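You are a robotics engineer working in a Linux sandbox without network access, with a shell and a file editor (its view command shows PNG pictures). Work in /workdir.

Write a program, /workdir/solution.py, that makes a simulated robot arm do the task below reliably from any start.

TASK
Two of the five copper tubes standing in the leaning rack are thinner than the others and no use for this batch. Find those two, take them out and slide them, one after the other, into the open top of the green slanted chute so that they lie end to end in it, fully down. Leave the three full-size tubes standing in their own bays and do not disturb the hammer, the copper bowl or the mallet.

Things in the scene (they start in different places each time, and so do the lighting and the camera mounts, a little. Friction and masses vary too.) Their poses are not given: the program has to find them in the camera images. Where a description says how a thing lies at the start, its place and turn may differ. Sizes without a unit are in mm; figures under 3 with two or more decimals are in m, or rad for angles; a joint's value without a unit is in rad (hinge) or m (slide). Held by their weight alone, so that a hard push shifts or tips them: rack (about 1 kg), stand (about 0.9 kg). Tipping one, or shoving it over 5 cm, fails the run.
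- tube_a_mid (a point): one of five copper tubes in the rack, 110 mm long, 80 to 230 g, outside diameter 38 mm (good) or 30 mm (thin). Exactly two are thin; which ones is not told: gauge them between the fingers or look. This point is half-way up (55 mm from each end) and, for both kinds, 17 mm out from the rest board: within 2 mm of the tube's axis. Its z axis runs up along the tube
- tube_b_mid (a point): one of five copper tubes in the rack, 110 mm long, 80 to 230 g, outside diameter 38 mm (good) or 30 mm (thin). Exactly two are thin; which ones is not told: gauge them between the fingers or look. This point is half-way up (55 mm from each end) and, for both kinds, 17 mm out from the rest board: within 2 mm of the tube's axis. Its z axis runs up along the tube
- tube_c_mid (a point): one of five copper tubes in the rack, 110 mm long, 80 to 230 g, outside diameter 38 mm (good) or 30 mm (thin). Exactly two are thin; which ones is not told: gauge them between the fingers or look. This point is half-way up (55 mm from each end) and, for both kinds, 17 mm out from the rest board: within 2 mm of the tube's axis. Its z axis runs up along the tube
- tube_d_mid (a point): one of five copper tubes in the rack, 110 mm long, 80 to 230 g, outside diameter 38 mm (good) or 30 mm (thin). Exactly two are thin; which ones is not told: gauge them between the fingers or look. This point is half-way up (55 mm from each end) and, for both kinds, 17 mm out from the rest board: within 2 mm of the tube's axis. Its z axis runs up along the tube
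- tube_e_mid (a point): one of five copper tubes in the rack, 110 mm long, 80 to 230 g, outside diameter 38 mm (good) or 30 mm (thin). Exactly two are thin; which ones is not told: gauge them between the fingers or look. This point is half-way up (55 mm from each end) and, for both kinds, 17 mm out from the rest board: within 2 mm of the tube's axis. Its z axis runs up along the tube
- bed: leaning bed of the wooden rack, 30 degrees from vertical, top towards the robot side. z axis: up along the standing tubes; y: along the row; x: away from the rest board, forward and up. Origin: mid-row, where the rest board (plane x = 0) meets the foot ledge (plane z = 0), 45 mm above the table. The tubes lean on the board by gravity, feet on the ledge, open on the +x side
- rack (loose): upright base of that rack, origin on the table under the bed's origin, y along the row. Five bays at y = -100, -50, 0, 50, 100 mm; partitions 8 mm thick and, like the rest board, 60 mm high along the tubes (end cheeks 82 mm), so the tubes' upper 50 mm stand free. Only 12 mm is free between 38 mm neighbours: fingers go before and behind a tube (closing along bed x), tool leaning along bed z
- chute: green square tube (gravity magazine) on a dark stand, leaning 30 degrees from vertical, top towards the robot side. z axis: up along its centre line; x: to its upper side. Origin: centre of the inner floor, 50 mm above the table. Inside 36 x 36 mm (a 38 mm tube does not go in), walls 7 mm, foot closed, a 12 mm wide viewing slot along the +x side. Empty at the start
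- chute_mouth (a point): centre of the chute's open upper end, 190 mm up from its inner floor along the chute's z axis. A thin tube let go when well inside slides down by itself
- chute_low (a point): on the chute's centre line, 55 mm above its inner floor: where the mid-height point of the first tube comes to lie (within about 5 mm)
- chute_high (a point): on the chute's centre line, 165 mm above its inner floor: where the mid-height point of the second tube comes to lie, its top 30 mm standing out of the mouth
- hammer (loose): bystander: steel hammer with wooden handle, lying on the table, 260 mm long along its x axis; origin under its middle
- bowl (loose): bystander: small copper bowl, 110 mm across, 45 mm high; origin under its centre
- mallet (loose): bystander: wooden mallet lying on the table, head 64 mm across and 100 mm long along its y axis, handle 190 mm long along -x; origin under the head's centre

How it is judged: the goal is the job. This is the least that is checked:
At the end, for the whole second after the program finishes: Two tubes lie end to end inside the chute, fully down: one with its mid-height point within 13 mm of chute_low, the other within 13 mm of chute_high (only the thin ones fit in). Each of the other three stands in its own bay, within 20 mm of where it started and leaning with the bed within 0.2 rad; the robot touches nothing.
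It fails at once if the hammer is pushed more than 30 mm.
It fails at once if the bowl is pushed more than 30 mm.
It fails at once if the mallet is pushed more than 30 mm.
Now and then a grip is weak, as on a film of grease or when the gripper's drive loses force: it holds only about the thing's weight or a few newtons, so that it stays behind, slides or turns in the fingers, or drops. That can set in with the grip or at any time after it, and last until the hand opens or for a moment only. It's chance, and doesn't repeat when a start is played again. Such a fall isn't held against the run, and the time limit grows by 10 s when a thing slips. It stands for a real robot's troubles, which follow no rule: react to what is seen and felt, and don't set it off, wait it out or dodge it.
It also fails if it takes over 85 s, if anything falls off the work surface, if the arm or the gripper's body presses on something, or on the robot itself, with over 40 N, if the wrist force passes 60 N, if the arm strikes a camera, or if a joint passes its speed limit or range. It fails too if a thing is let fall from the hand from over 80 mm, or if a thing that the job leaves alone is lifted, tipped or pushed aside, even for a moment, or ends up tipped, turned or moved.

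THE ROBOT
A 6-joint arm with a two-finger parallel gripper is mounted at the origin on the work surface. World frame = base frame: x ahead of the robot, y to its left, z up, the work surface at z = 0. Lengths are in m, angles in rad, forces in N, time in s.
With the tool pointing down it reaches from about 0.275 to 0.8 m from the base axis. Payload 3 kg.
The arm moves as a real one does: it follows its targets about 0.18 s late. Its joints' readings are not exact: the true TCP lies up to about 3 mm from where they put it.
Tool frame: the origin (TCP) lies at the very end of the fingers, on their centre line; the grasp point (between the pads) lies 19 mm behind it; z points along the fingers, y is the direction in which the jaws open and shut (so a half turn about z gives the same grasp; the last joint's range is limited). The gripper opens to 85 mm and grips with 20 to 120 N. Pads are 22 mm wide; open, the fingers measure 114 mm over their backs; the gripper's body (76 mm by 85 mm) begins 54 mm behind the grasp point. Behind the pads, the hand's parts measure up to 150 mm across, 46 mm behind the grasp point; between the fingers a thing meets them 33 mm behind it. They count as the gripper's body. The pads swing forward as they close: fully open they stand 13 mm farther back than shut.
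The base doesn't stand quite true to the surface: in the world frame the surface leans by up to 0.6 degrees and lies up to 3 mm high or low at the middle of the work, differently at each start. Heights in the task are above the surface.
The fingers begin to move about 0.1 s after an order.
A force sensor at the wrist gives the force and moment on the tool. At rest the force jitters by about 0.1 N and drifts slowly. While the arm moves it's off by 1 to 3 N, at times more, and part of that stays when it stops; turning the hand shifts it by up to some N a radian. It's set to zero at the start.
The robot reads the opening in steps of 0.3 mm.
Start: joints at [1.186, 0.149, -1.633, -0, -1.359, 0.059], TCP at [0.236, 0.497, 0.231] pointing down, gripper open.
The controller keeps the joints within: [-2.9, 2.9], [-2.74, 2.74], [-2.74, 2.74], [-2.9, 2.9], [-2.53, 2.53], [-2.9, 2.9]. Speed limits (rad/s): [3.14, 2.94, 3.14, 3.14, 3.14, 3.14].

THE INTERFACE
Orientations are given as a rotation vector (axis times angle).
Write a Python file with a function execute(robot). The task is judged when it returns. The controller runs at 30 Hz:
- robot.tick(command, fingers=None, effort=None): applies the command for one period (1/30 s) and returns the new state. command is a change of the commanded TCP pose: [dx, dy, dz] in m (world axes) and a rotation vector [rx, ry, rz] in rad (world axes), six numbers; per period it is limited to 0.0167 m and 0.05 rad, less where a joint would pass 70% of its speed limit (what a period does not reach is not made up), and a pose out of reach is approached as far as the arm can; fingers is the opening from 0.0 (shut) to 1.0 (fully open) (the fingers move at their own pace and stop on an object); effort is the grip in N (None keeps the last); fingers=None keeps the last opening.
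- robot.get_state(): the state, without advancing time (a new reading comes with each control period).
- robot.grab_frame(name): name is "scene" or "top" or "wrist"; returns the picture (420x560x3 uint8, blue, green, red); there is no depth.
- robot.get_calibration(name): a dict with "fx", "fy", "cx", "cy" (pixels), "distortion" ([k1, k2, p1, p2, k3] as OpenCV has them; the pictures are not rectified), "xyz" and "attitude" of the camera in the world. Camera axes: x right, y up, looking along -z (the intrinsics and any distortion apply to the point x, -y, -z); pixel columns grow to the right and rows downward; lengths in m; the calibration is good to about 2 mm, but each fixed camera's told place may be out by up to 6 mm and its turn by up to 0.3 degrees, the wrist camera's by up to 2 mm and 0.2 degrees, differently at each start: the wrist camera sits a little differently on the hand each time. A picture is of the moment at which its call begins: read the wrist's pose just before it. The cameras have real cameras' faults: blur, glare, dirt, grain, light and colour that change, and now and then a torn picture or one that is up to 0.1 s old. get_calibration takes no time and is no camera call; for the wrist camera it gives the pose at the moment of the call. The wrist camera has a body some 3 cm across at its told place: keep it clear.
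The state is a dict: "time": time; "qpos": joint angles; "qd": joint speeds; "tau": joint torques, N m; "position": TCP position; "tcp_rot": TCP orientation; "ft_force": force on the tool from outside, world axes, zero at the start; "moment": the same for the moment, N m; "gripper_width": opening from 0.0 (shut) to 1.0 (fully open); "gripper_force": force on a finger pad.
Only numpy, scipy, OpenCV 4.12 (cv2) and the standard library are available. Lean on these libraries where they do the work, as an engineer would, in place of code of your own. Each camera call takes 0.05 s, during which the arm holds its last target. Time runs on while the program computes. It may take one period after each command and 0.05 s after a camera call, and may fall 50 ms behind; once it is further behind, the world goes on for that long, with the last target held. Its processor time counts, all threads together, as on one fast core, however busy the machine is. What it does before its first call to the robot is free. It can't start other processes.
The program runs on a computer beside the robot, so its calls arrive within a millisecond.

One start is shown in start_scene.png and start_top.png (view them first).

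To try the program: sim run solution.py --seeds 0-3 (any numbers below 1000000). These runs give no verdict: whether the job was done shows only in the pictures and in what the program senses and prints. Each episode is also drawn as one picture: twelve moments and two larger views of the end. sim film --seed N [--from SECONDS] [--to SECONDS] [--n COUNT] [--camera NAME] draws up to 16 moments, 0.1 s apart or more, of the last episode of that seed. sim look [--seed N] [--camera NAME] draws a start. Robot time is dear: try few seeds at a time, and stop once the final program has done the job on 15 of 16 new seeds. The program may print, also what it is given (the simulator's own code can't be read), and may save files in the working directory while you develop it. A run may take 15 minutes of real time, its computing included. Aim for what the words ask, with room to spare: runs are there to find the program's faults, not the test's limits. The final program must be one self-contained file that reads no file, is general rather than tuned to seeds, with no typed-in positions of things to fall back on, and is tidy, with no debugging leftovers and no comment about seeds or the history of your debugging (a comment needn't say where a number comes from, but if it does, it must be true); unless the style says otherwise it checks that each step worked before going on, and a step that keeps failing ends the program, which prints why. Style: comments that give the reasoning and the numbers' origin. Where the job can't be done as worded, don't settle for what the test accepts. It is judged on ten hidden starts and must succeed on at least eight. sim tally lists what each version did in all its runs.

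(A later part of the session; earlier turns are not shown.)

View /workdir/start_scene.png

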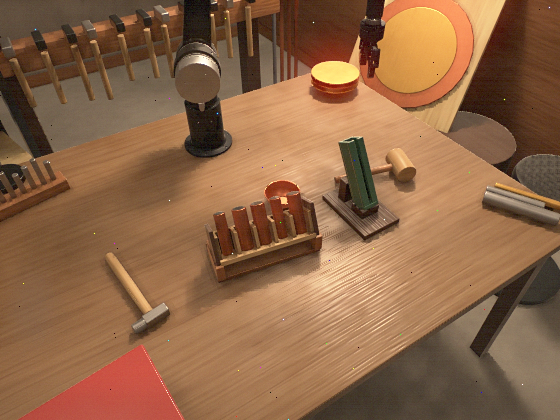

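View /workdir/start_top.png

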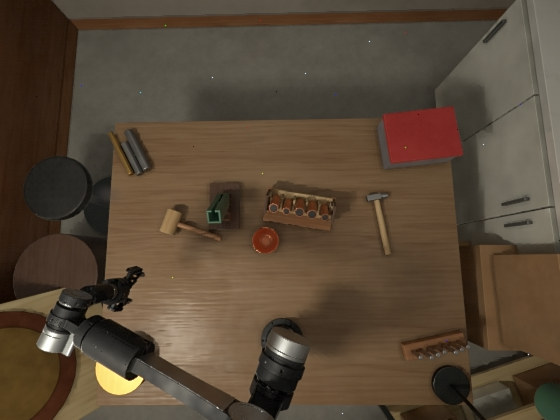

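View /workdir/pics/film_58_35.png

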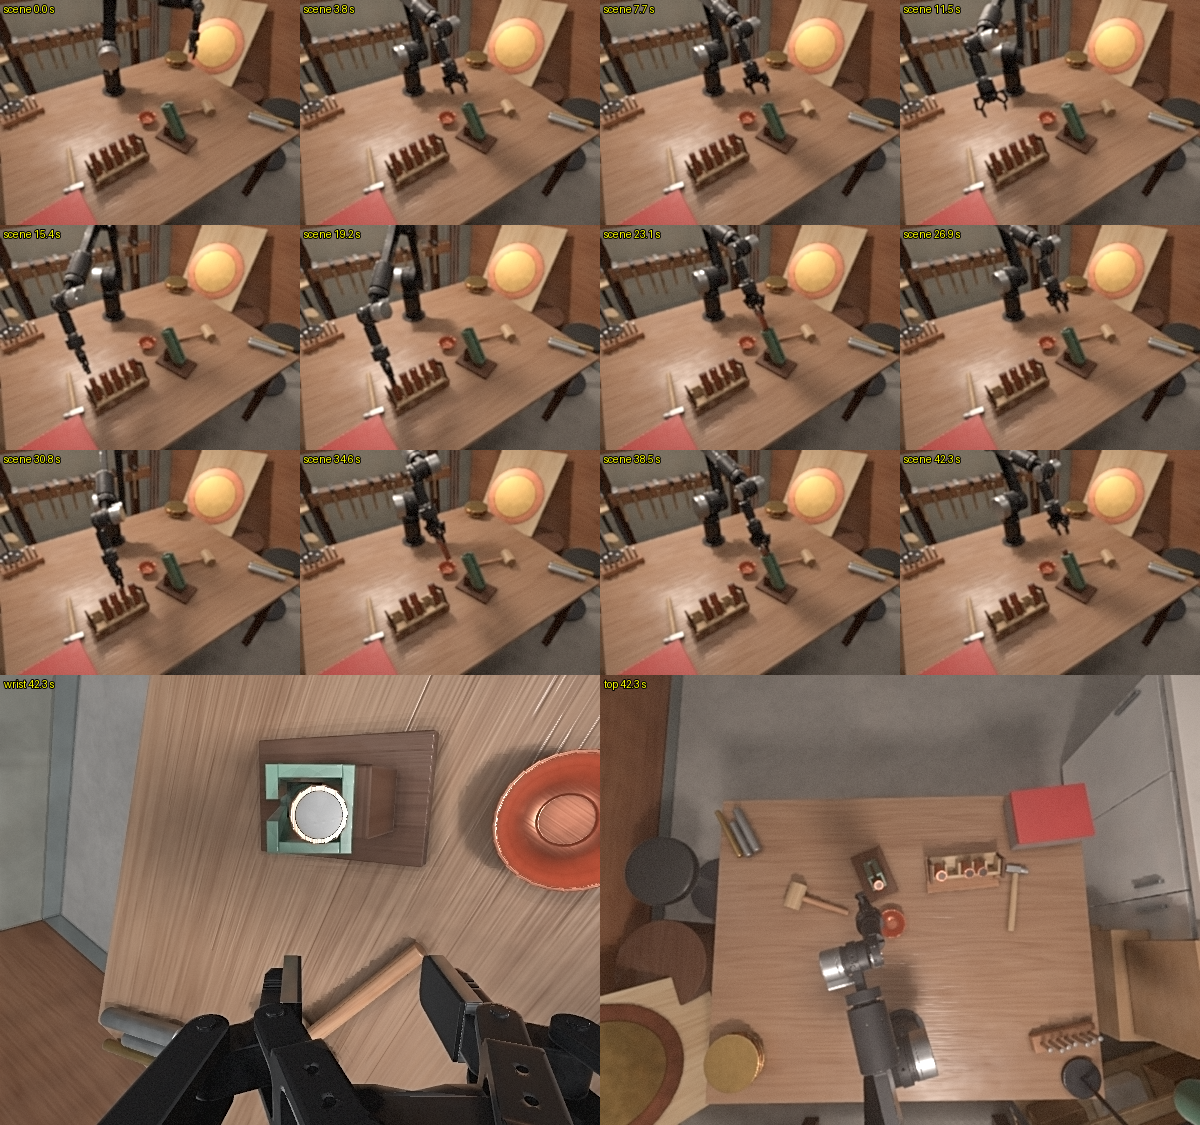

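```bash
cd /workdir && cat inj.py; cat solution.py rec.py inj.py > dev.py; sim run dev.py --seeds 30-31
```

```text
def DROP(key):
    g=np.random.default_rng(key+1); n=int(g.integers(1,3)); t=round(g.uniform(1.5,3.4),2)
    return (n,t,0.2)
seed 30: ran (66.07 s, 2.05 s of it while the program computed)
  peaks (forces smoothed over 0.04 s; joint_speed as a share of its limit): {'wrist_N': 8.6, 'joint_speed': 0.55}
  printed:
    key 75851 (1, 1.8, 0.2)
     10.6 s  thin tubes in bays [0, 1], counted from 0 on the robot's right
    INJECT 17.3 [ 533.2 -263.7  217.7]
     17.8 s  the tube has slipped out of the fingers
     24.9 s  bay 0 is empty
     36.2 s  let go of the tube 78 mm inside the chute
     45.3 s  found the fallen tube at x 0.71, y -0.32
     60.8 s  let go of the tube 59 mm inside the chute
     64.7 s  done: the second tube stands on the first
seed 31: ran (66.26 s, 2.04 s of it while the program computed)
  peaks (forces smoothed over 0.04 s; joint_speed as a share of its limit): {'wrist_N': 7.97, 'joint_speed': 0.53}
  printed:
    key 4468 (1, 2.36, 0.2)
     10.3 s  thin tubes in bays [0, 2], counted from 0 on the robot's right
    INJECT 17.6 [486.  -63.8 309.4]
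     18.1 s  the tube has slipped out of the fingers
     24.2 s  bay 0 is empty
     35.2 s  let go of the tube 78 mm inside the chute
     42.7 s  found the fallen tube at x 0.60, y 0.18
     61.2 s  let go of the tube 74 mm inside the chute
     64.9 s  done: the second tube stands on the first
seed 30 drawn, picture: /workdir/pics/film_60_30.png
seed 31 drawn, picture: /workdir/pics/film_60_31.png
2 run
```

View /workdir/pics/film_60_30.png

```bash
cd /workdir && md5sum solution.py && sim run solution.py --seeds 100-103
```

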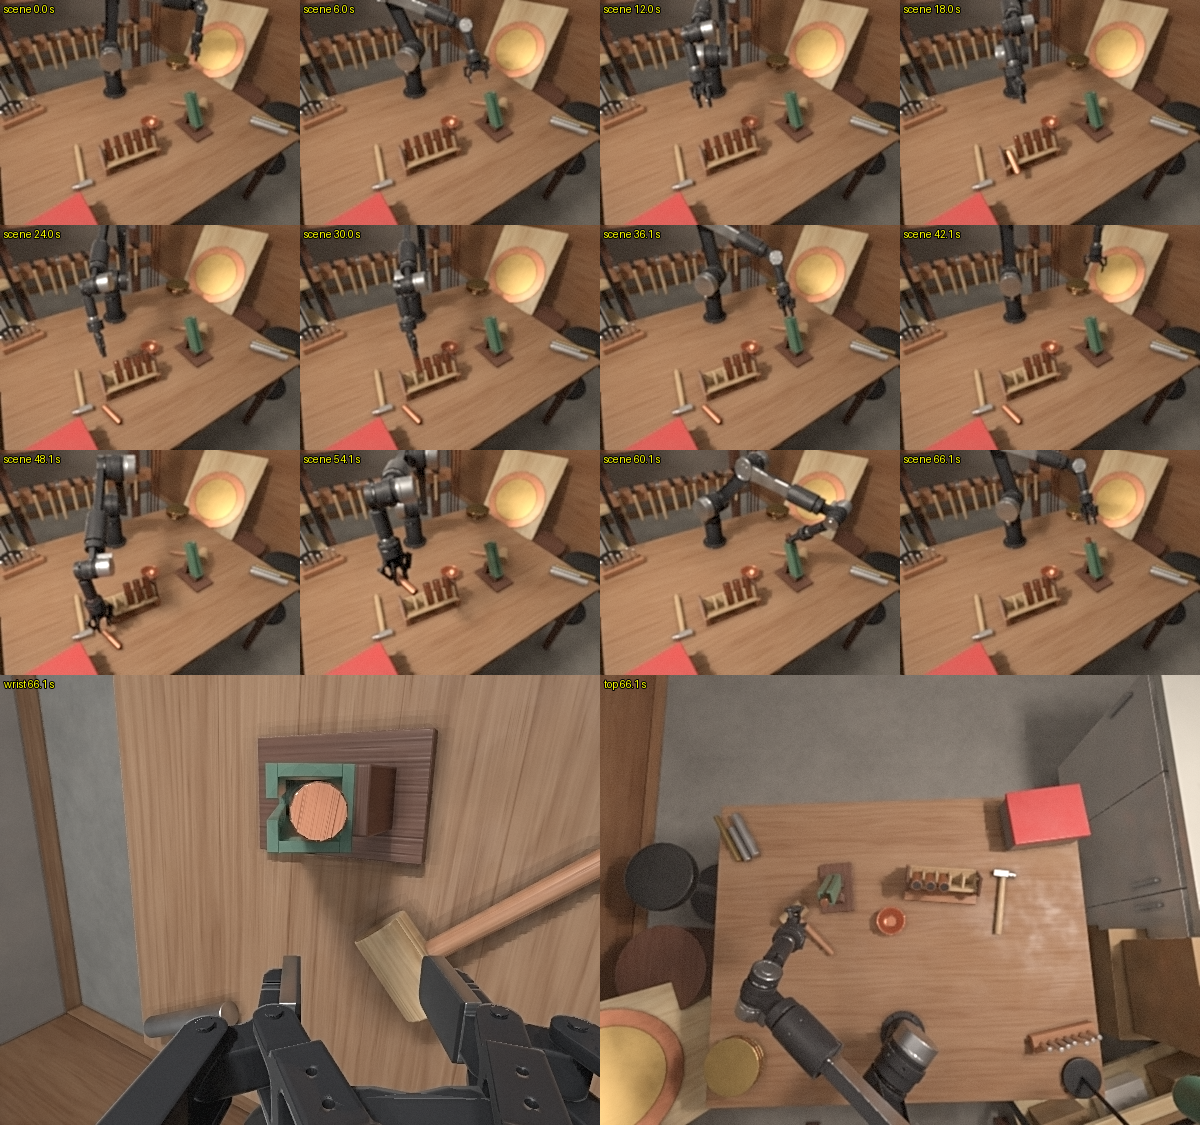

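```text
0d468ab5b81fa0193264d6b71dafc29c  solution.py
seed 100: ran (40.18 s, 1.89 s of it while the program computed)
  peaks (forces smoothed over 0.04 s; joint_speed as a share of its limit): {'wrist_N': 6.65, 'joint_speed': 0.54}
  printed:
     12.4 s  thin tubes in bays [2, 4], counted from 0 on the robot's right
     24.2 s  let go of the tube 78 mm inside the chute
     37.3 s  let go of the tube 78 mm inside the chute
     38.8 s  done: the second tube stands on the first
seed 101: ran (40.28 s, 1.04 s of it while the program computed)
  peaks (forces smoothed over 0.04 s; joint_speed as a share of its limit): {'wrist_N': 9.11, 'joint_speed': 0.52}
  printed:
     11.2 s  thin tubes in bays [0, 2], counted from 0 on the robot's right
     24.0 s  let go of the tube 77 mm inside the chute
     37.4 s  let go of the tube 77 mm inside the chute
     38.9 s  done: the second tube stands on the first
seed 102: ran (38.29 s, 1.16 s of it while the program computed)
  peaks (forces smoothed over 0.04 s; joint_speed as a share of its limit): {'wrist_N': 6.23, 'joint_speed': 0.5}
  printed:
     10.3 s  thin tubes in bays [1, 2], counted from 0 on the robot's right
     22.3 s  let go of the tube 78 mm inside the chute
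     35.4 s  let go of the tube 78 mm inside the chute
     36.9 s  done: the second tube stands on the first
seed 103: ran (43.93 s, 1.65 s of it while the program computed)
  peaks (forces smoothed over 0.04 s; joint_speed as a share of its limit): {'wrist_N': 9.44, 'joint_speed': 0.52}
  printed:
     12.2 s  thin tubes in bays [1, 3], counted from 0 on the robot's right
     25.8 s  let go of the tube 78 mm inside the chute
     41.0 s  let go of the tube 78 mm inside the chute
     42.5 s  done: the second tube stands on the first
seed 100 drawn, picture: /workdir/pics/film_64_100.png
seed 101 drawn, picture: /workdir/pics/film_64_101.png
seed 102 drawn, picture: /workdir/pics/film_64_102.png
seed 103 drawn, picture: /workdir/pics/film_64_103.png
4 run
```

```bash
cd /workdir && sim run solution.py --seeds 104-109
```

```text
seed 104: ran (38.21 s, 0.97 s of it while the program computed)
  peaks (forces smoothed over 0.04 s; joint_speed as a share of its limit): {'wrist_N': 6.25, 'joint_speed': 0.48}
  printed:
     10.2 s  thin tubes in bays [1, 3], counted from 0 on the robot's right
     22.2 s  let go of the tube 78 mm inside the chute
     35.3 s  let go of the tube 78 mm inside the chute
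     36.8 s  done: the second tube stands on the first
seed 105: ran (37.88 s, 1.01 s of it while the program computed)
  peaks (forces smoothed over 0.04 s; joint_speed as a share of its limit): {'wrist_N': 6.63, 'joint_speed': 0.56}
  printed:
     10.3 s  thin tubes in bays [3, 4], counted from 0 on the robot's right
     22.1 s  let go of the tube 78 mm inside the chute
     35.0 s  let go of the tube 78 mm inside the chute
     36.5 s  done: the second tube stands on the first
seed 106: ran (38.57 s, 1.27 s of it while the program computed)
  peaks (forces smoothed over 0.04 s; joint_speed as a share of its limit): {'wrist_N': 9.2, 'joint_speed': 0.56}
  printed:
     10.7 s  thin tubes in bays [2, 4], counted from 0 on the robot's right
     22.6 s  let go of the tube 78 mm inside the chute
     35.6 s  let go of the tube 78 mm inside the chute
     37.2 s  done: the second tube stands on the first
seed 107: ran (39.56 s, 1.43 s of it while the program computed)
  peaks (forces smoothed over 0.04 s; joint_speed as a share of its limit): {'wrist_N': 7.35, 'joint_speed': 0.53}
  printed:
     10.7 s  thin tubes in bays [1, 3], counted from 0 on the robot's right
     23.1 s  let go of the tube 78 mm inside the chute
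     36.6 s  let go of the tube 78 mm inside the chute
     38.2 s  done: the second tube stands on the first
seed 108: ran (37.54 s, 0.61 s of it while the program computed)
  peaks (forces smoothed over 0.04 s; joint_speed as a share of its limit): {'wrist_N': 8.87, 'joint_speed': 0.55}
  printed:
     10.2 s  thin tubes in bays [1, 4], counted from 0 on the robot's right
     21.8 s  let go of the tube 78 mm inside the chute
     34.6 s  let go of the tube 78 mm inside the chute
     36.1 s  done: the second tube stands on the first
seed 109: ran (37.78 s, 1.04 s of it while the program computed)
  peaks (forces smoothed over 0.04 s; joint_speed as a share of its limit): {'wrist_N': 7.01, 'joint_speed': 0.52}
  printed:
      9.9 s  thin tubes in bays [1, 4], counted from 0 on the robot's right
     21.8 s  let go of the tube 78 mm inside the chute
     34.9 s  let go of the tube 78 mm inside the chute
     36.4 s  done: the second tube stands on the first
seed 104 drawn, picture: /workdir/pics/film_70_104.png
seed 105 drawn, picture: /workdir/pics/film_70_105.png
seed 106 drawn, picture: /workdir/pics/film_70_106.png
seed 107 drawn, picture: /workdir/pics/film_70_107.png
seed 108 drawn, picture: /workdir/pics/film_70_108.png
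seed 109 drawn, picture: /workdir/pics/film_70_109.png
6 run
```

```bash
cd /workdir && sim run solution.py --seeds 110-115
```

```text
seed 110: ran (40.16 s, 1.23 s of it while the program computed)
  peaks (forces smoothed over 0.04 s; joint_speed as a share of its limit): {'wrist_N': 8.16, 'joint_speed': 0.51}
  printed:
     10.1 s  thin tubes in bays [0, 3], counted from 0 on the robot's right
     22.8 s  let go of the tube 78 mm inside the chute
    weak grip of 5 N: gripping again
     37.2 s  let go of the tube 78 mm inside the chute
     38.8 s  done: the second tube stands on the first
seed 111: ran (39.2 s, 0.97 s of it while the program computed)
  peaks (forces smoothed over 0.04 s; joint_speed as a share of its limit): {'wrist_N': 6.6, 'joint_speed': 0.52}
  printed:
     11.0 s  thin tubes in bays [0, 4], counted from 0 on the robot's right
     23.1 s  let go of the tube 78 mm inside the chute
     36.3 s  let go of the tube 78 mm inside the chute
     37.8 s  done: the second tube stands on the first
seed 112: ran (38.8 s, 1.53 s of it while the program computed)
  peaks (forces smoothed over 0.04 s; joint_speed as a share of its limit): {'wrist_N': 8.57, 'joint_speed': 0.47}
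  printed:
      9.4 s  thin tubes in bays [0, 3], counted from 0 on the robot's right
     22.4 s  let go of the tube 78 mm inside the chute
     35.9 s  let go of the tube 78 mm inside the chute
     37.4 s  done: the second tube stands on the first
seed 113: ran (40.78 s, 1.31 s of it while the program computed)
  peaks (forces smoothed over 0.04 s; joint_speed as a share of its limit): {'wrist_N': 9.03, 'joint_speed': 0.58}
  printed:
     11.4 s  thin tubes in bays [1, 3], counted from 0 on the robot's right
     23.5 s  let go of the tube 78 mm inside the chute
    weak grip of 2 N: gripping again
     37.9 s  let go of the tube 77 mm inside the chute
     39.4 s  done: the second tube stands on the first
seed 114: ran (38.62 s, 0.75 s of it while the program computed)
  peaks (forces smoothed over 0.04 s; joint_speed as a share of its limit): {'wrist_N': 8.23, 'joint_speed': 0.58}
  printed:
     10.6 s  thin tubes in bays [3, 4], counted from 0 on the robot's right
     22.4 s  let go of the tube 78 mm inside the chute
     35.7 s  let go of the tube 78 mm inside the chute
     37.2 s  done: the second tube stands on the first
seed 115: ran (38.44 s, 0.91 s of it while the program computed)
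  peaks (forces smoothed over 0.04 s; joint_speed as a share of its limit): {'wrist_N': 7.4, 'joint_speed': 0.58}
  printed:
     10.5 s  thin tubes in bays [2, 4], counted from 0 on the robot's right
     22.4 s  let go of the tube 78 mm inside the chute
     35.5 s  let go of the tube 78 mm inside the chute
     37.0 s  done: the second tube stands on the first
seed 110 drawn, picture: /workdir/pics/film_76_110.png
seed 111 drawn, picture: /workdir/pics/film_76_111.png
seed 112 drawn, picture: /workdir/pics/film_76_112.png
seed 113 drawn, picture: /workdir/pics/film_76_113.png
seed 114 drawn, picture: /workdir/pics/film_76_114.png
seed 115 drawn, picture: /workdir/pics/film_76_115.png
6 run
```

```bash
cd /workdir && python3 - <<'E'
import cv2,glob,numpy as np
for name,seeds in (('endA',range(100,108)),('endB',range(108,116))):
    rows=[]
    for s in seeds:
        im=cv2.imread(sorted(glob.glob(f'pics/film_*_{s}.png'))[-1])
        a=cv2.resize(im[70:215,50:290],(400,242),interpolation=cv2.INTER_CUBIC)
        b=cv2.resize(im[520:665,950:1190],(400,242),interpolation=cv2.INTER_CUBIC)
        w=cv2.resize(im[700:920,220:460],(200,242))
        r=np.hstack([a,b,w]); cv2.putText(r,str(s),(5,20),0,0.7,(0,255,255),2); rows.append(r)
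    cv2.imwrite(name+'.png',np.hstack([np.vstack(rows[:4]),np.vstack(rows[4:])]))
E
md5sum solution.py; sim tally | tail -30
```

View /workdir/endA.png

View /workdir/endB.png

```text
0d468ab5b81fa0193264d6b71dafc29c  solution.py
versions 1-1: 1 runs
version 2, probe.py: 6 runs, on seeds 0-5; peak wrist force 1 N, highest fall 0 mm, largest shift of a thing to be left alone 0 mm
version 3, dev.py: 2 runs, on seeds 0-1; peak wrist force 22 N, highest fall 460 mm, largest shift of a thing to be left alone 1 mm
version 4, dev.py: 4 runs, on seeds 0-3; peak wrist force 17 N, highest fall 50 mm, largest shift of a thing to be left alone 0 mm
version 5, dev.py: 4 runs, on seeds 4-7; peak wrist force 14 N, highest fall 53 mm, largest shift of a thing to be left alone 0 mm
version 6, dev.py: 4 runs, on seeds 2-5; peak wrist force 18 N, highest fall 181 mm, largest shift of a thing to be left alone 4 mm
version 7, dev.py: 6 runs, on seeds 8-13; peak wrist force 16 N, highest fall 173 mm, largest shift of a thing to be left alone 41 mm
version 8, dev.py: 6 runs, on seeds 8,12,14-17; peak wrist force 31 N, highest fall 245 mm, largest shift of a thing to be left alone 56 mm
version 9, dev.py: 8 runs, on seeds 20-27; peak wrist force 10 N, highest fall 56 mm, largest shift of a thing to be left alone 0 mm
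version 10, dev.py: 8 runs, on seeds 27-34; peak wrist force 16 N, highest fall 285 mm, largest shift of a thing to be left alone 23 mm
version 11, dev.py: 8 runs, on seeds 29-36; peak wrist force 46 N, highest fall 165 mm, largest shift of a thing to be left alone 20 mm
version 12, solution.py as it stands: 17 runs, on seeds 35,100-115; peak wrist force 10 N, highest fall 54 mm, largest shift of a thing to be left alone 0 mm
version 13, dev.py: 2 runs, on seeds 30-31; peak wrist force 9 N, highest fall 147 mm, largest shift of a thing to be left alone 0 mm
```

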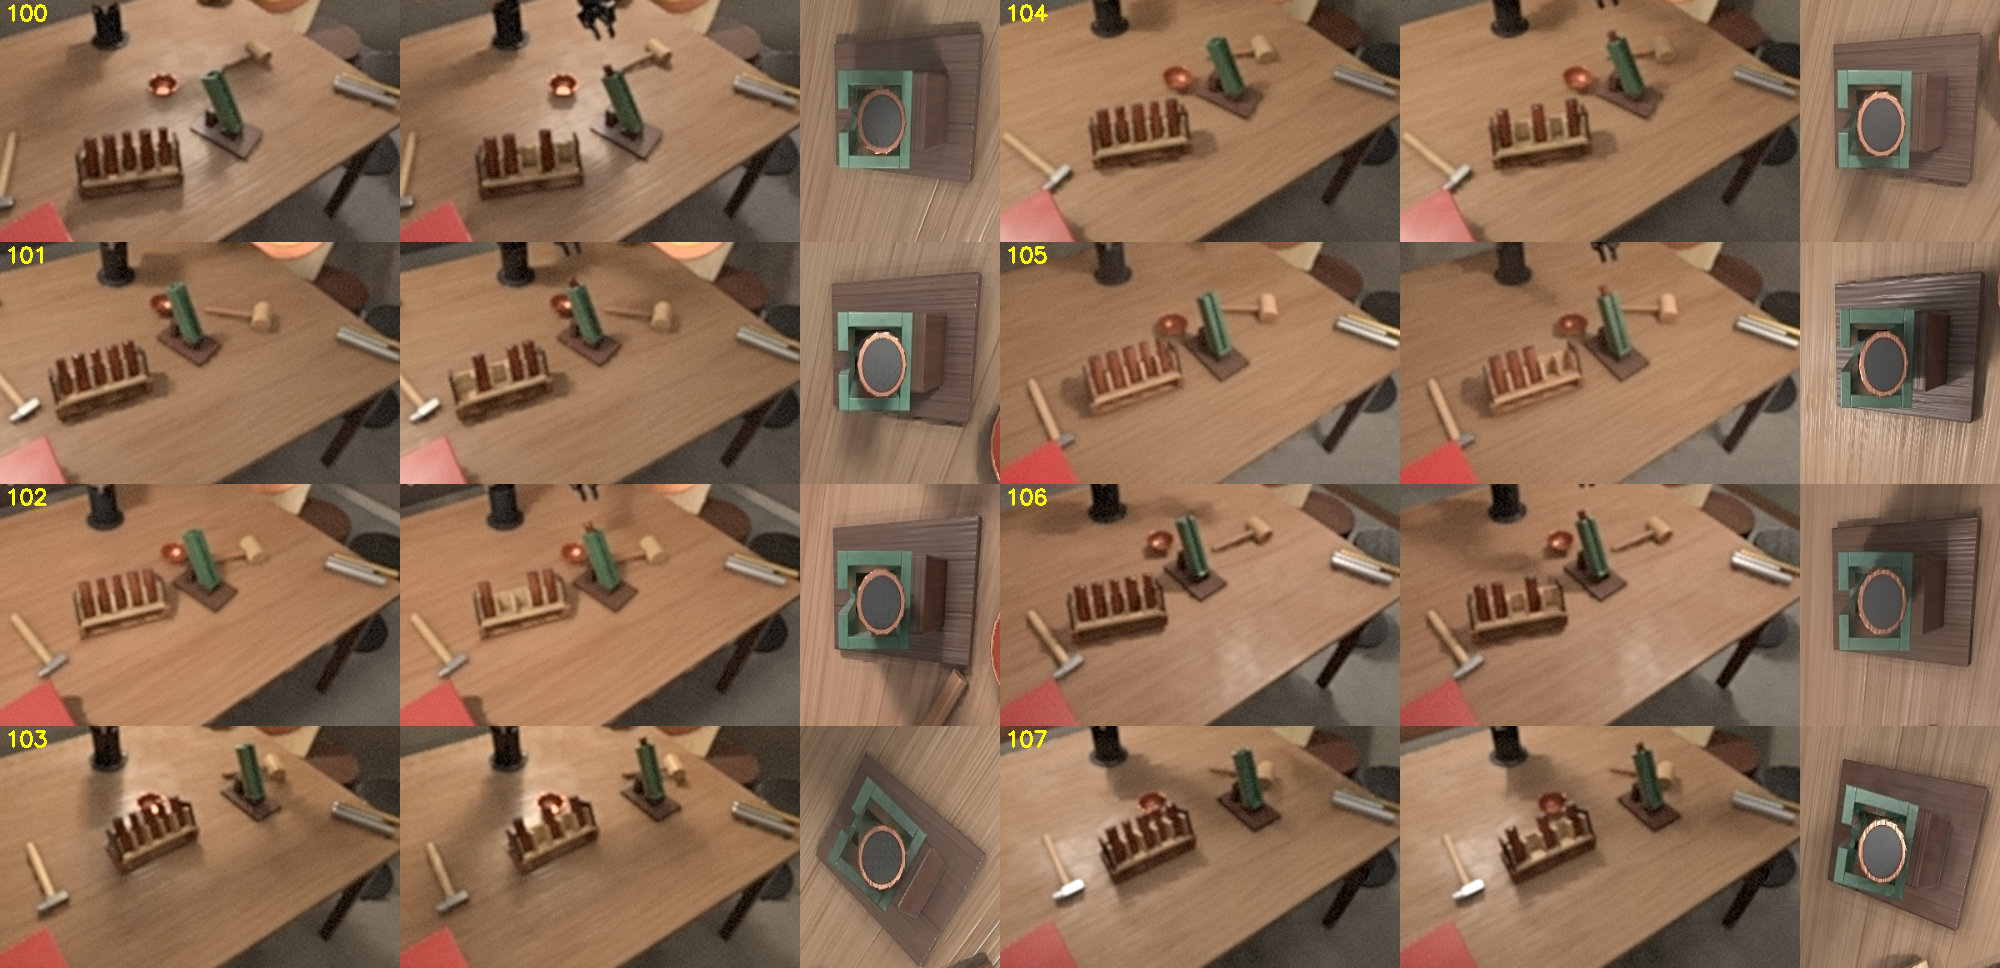

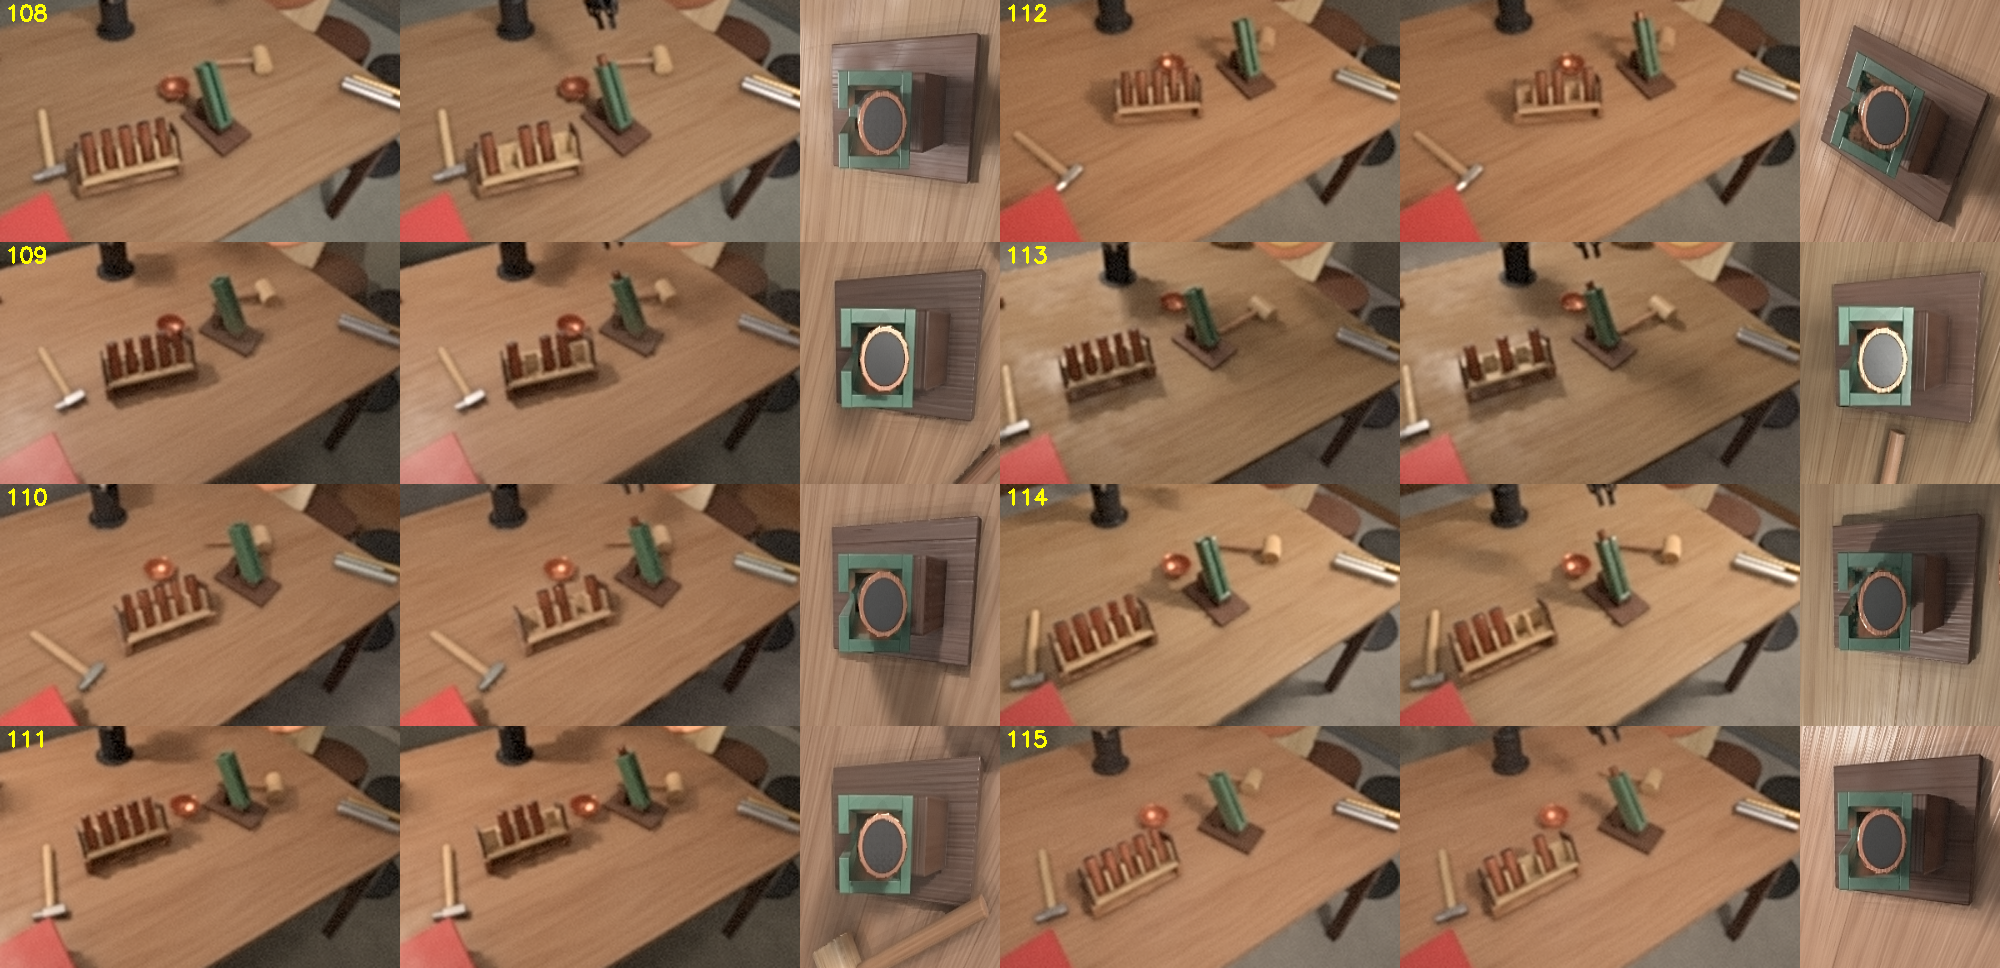

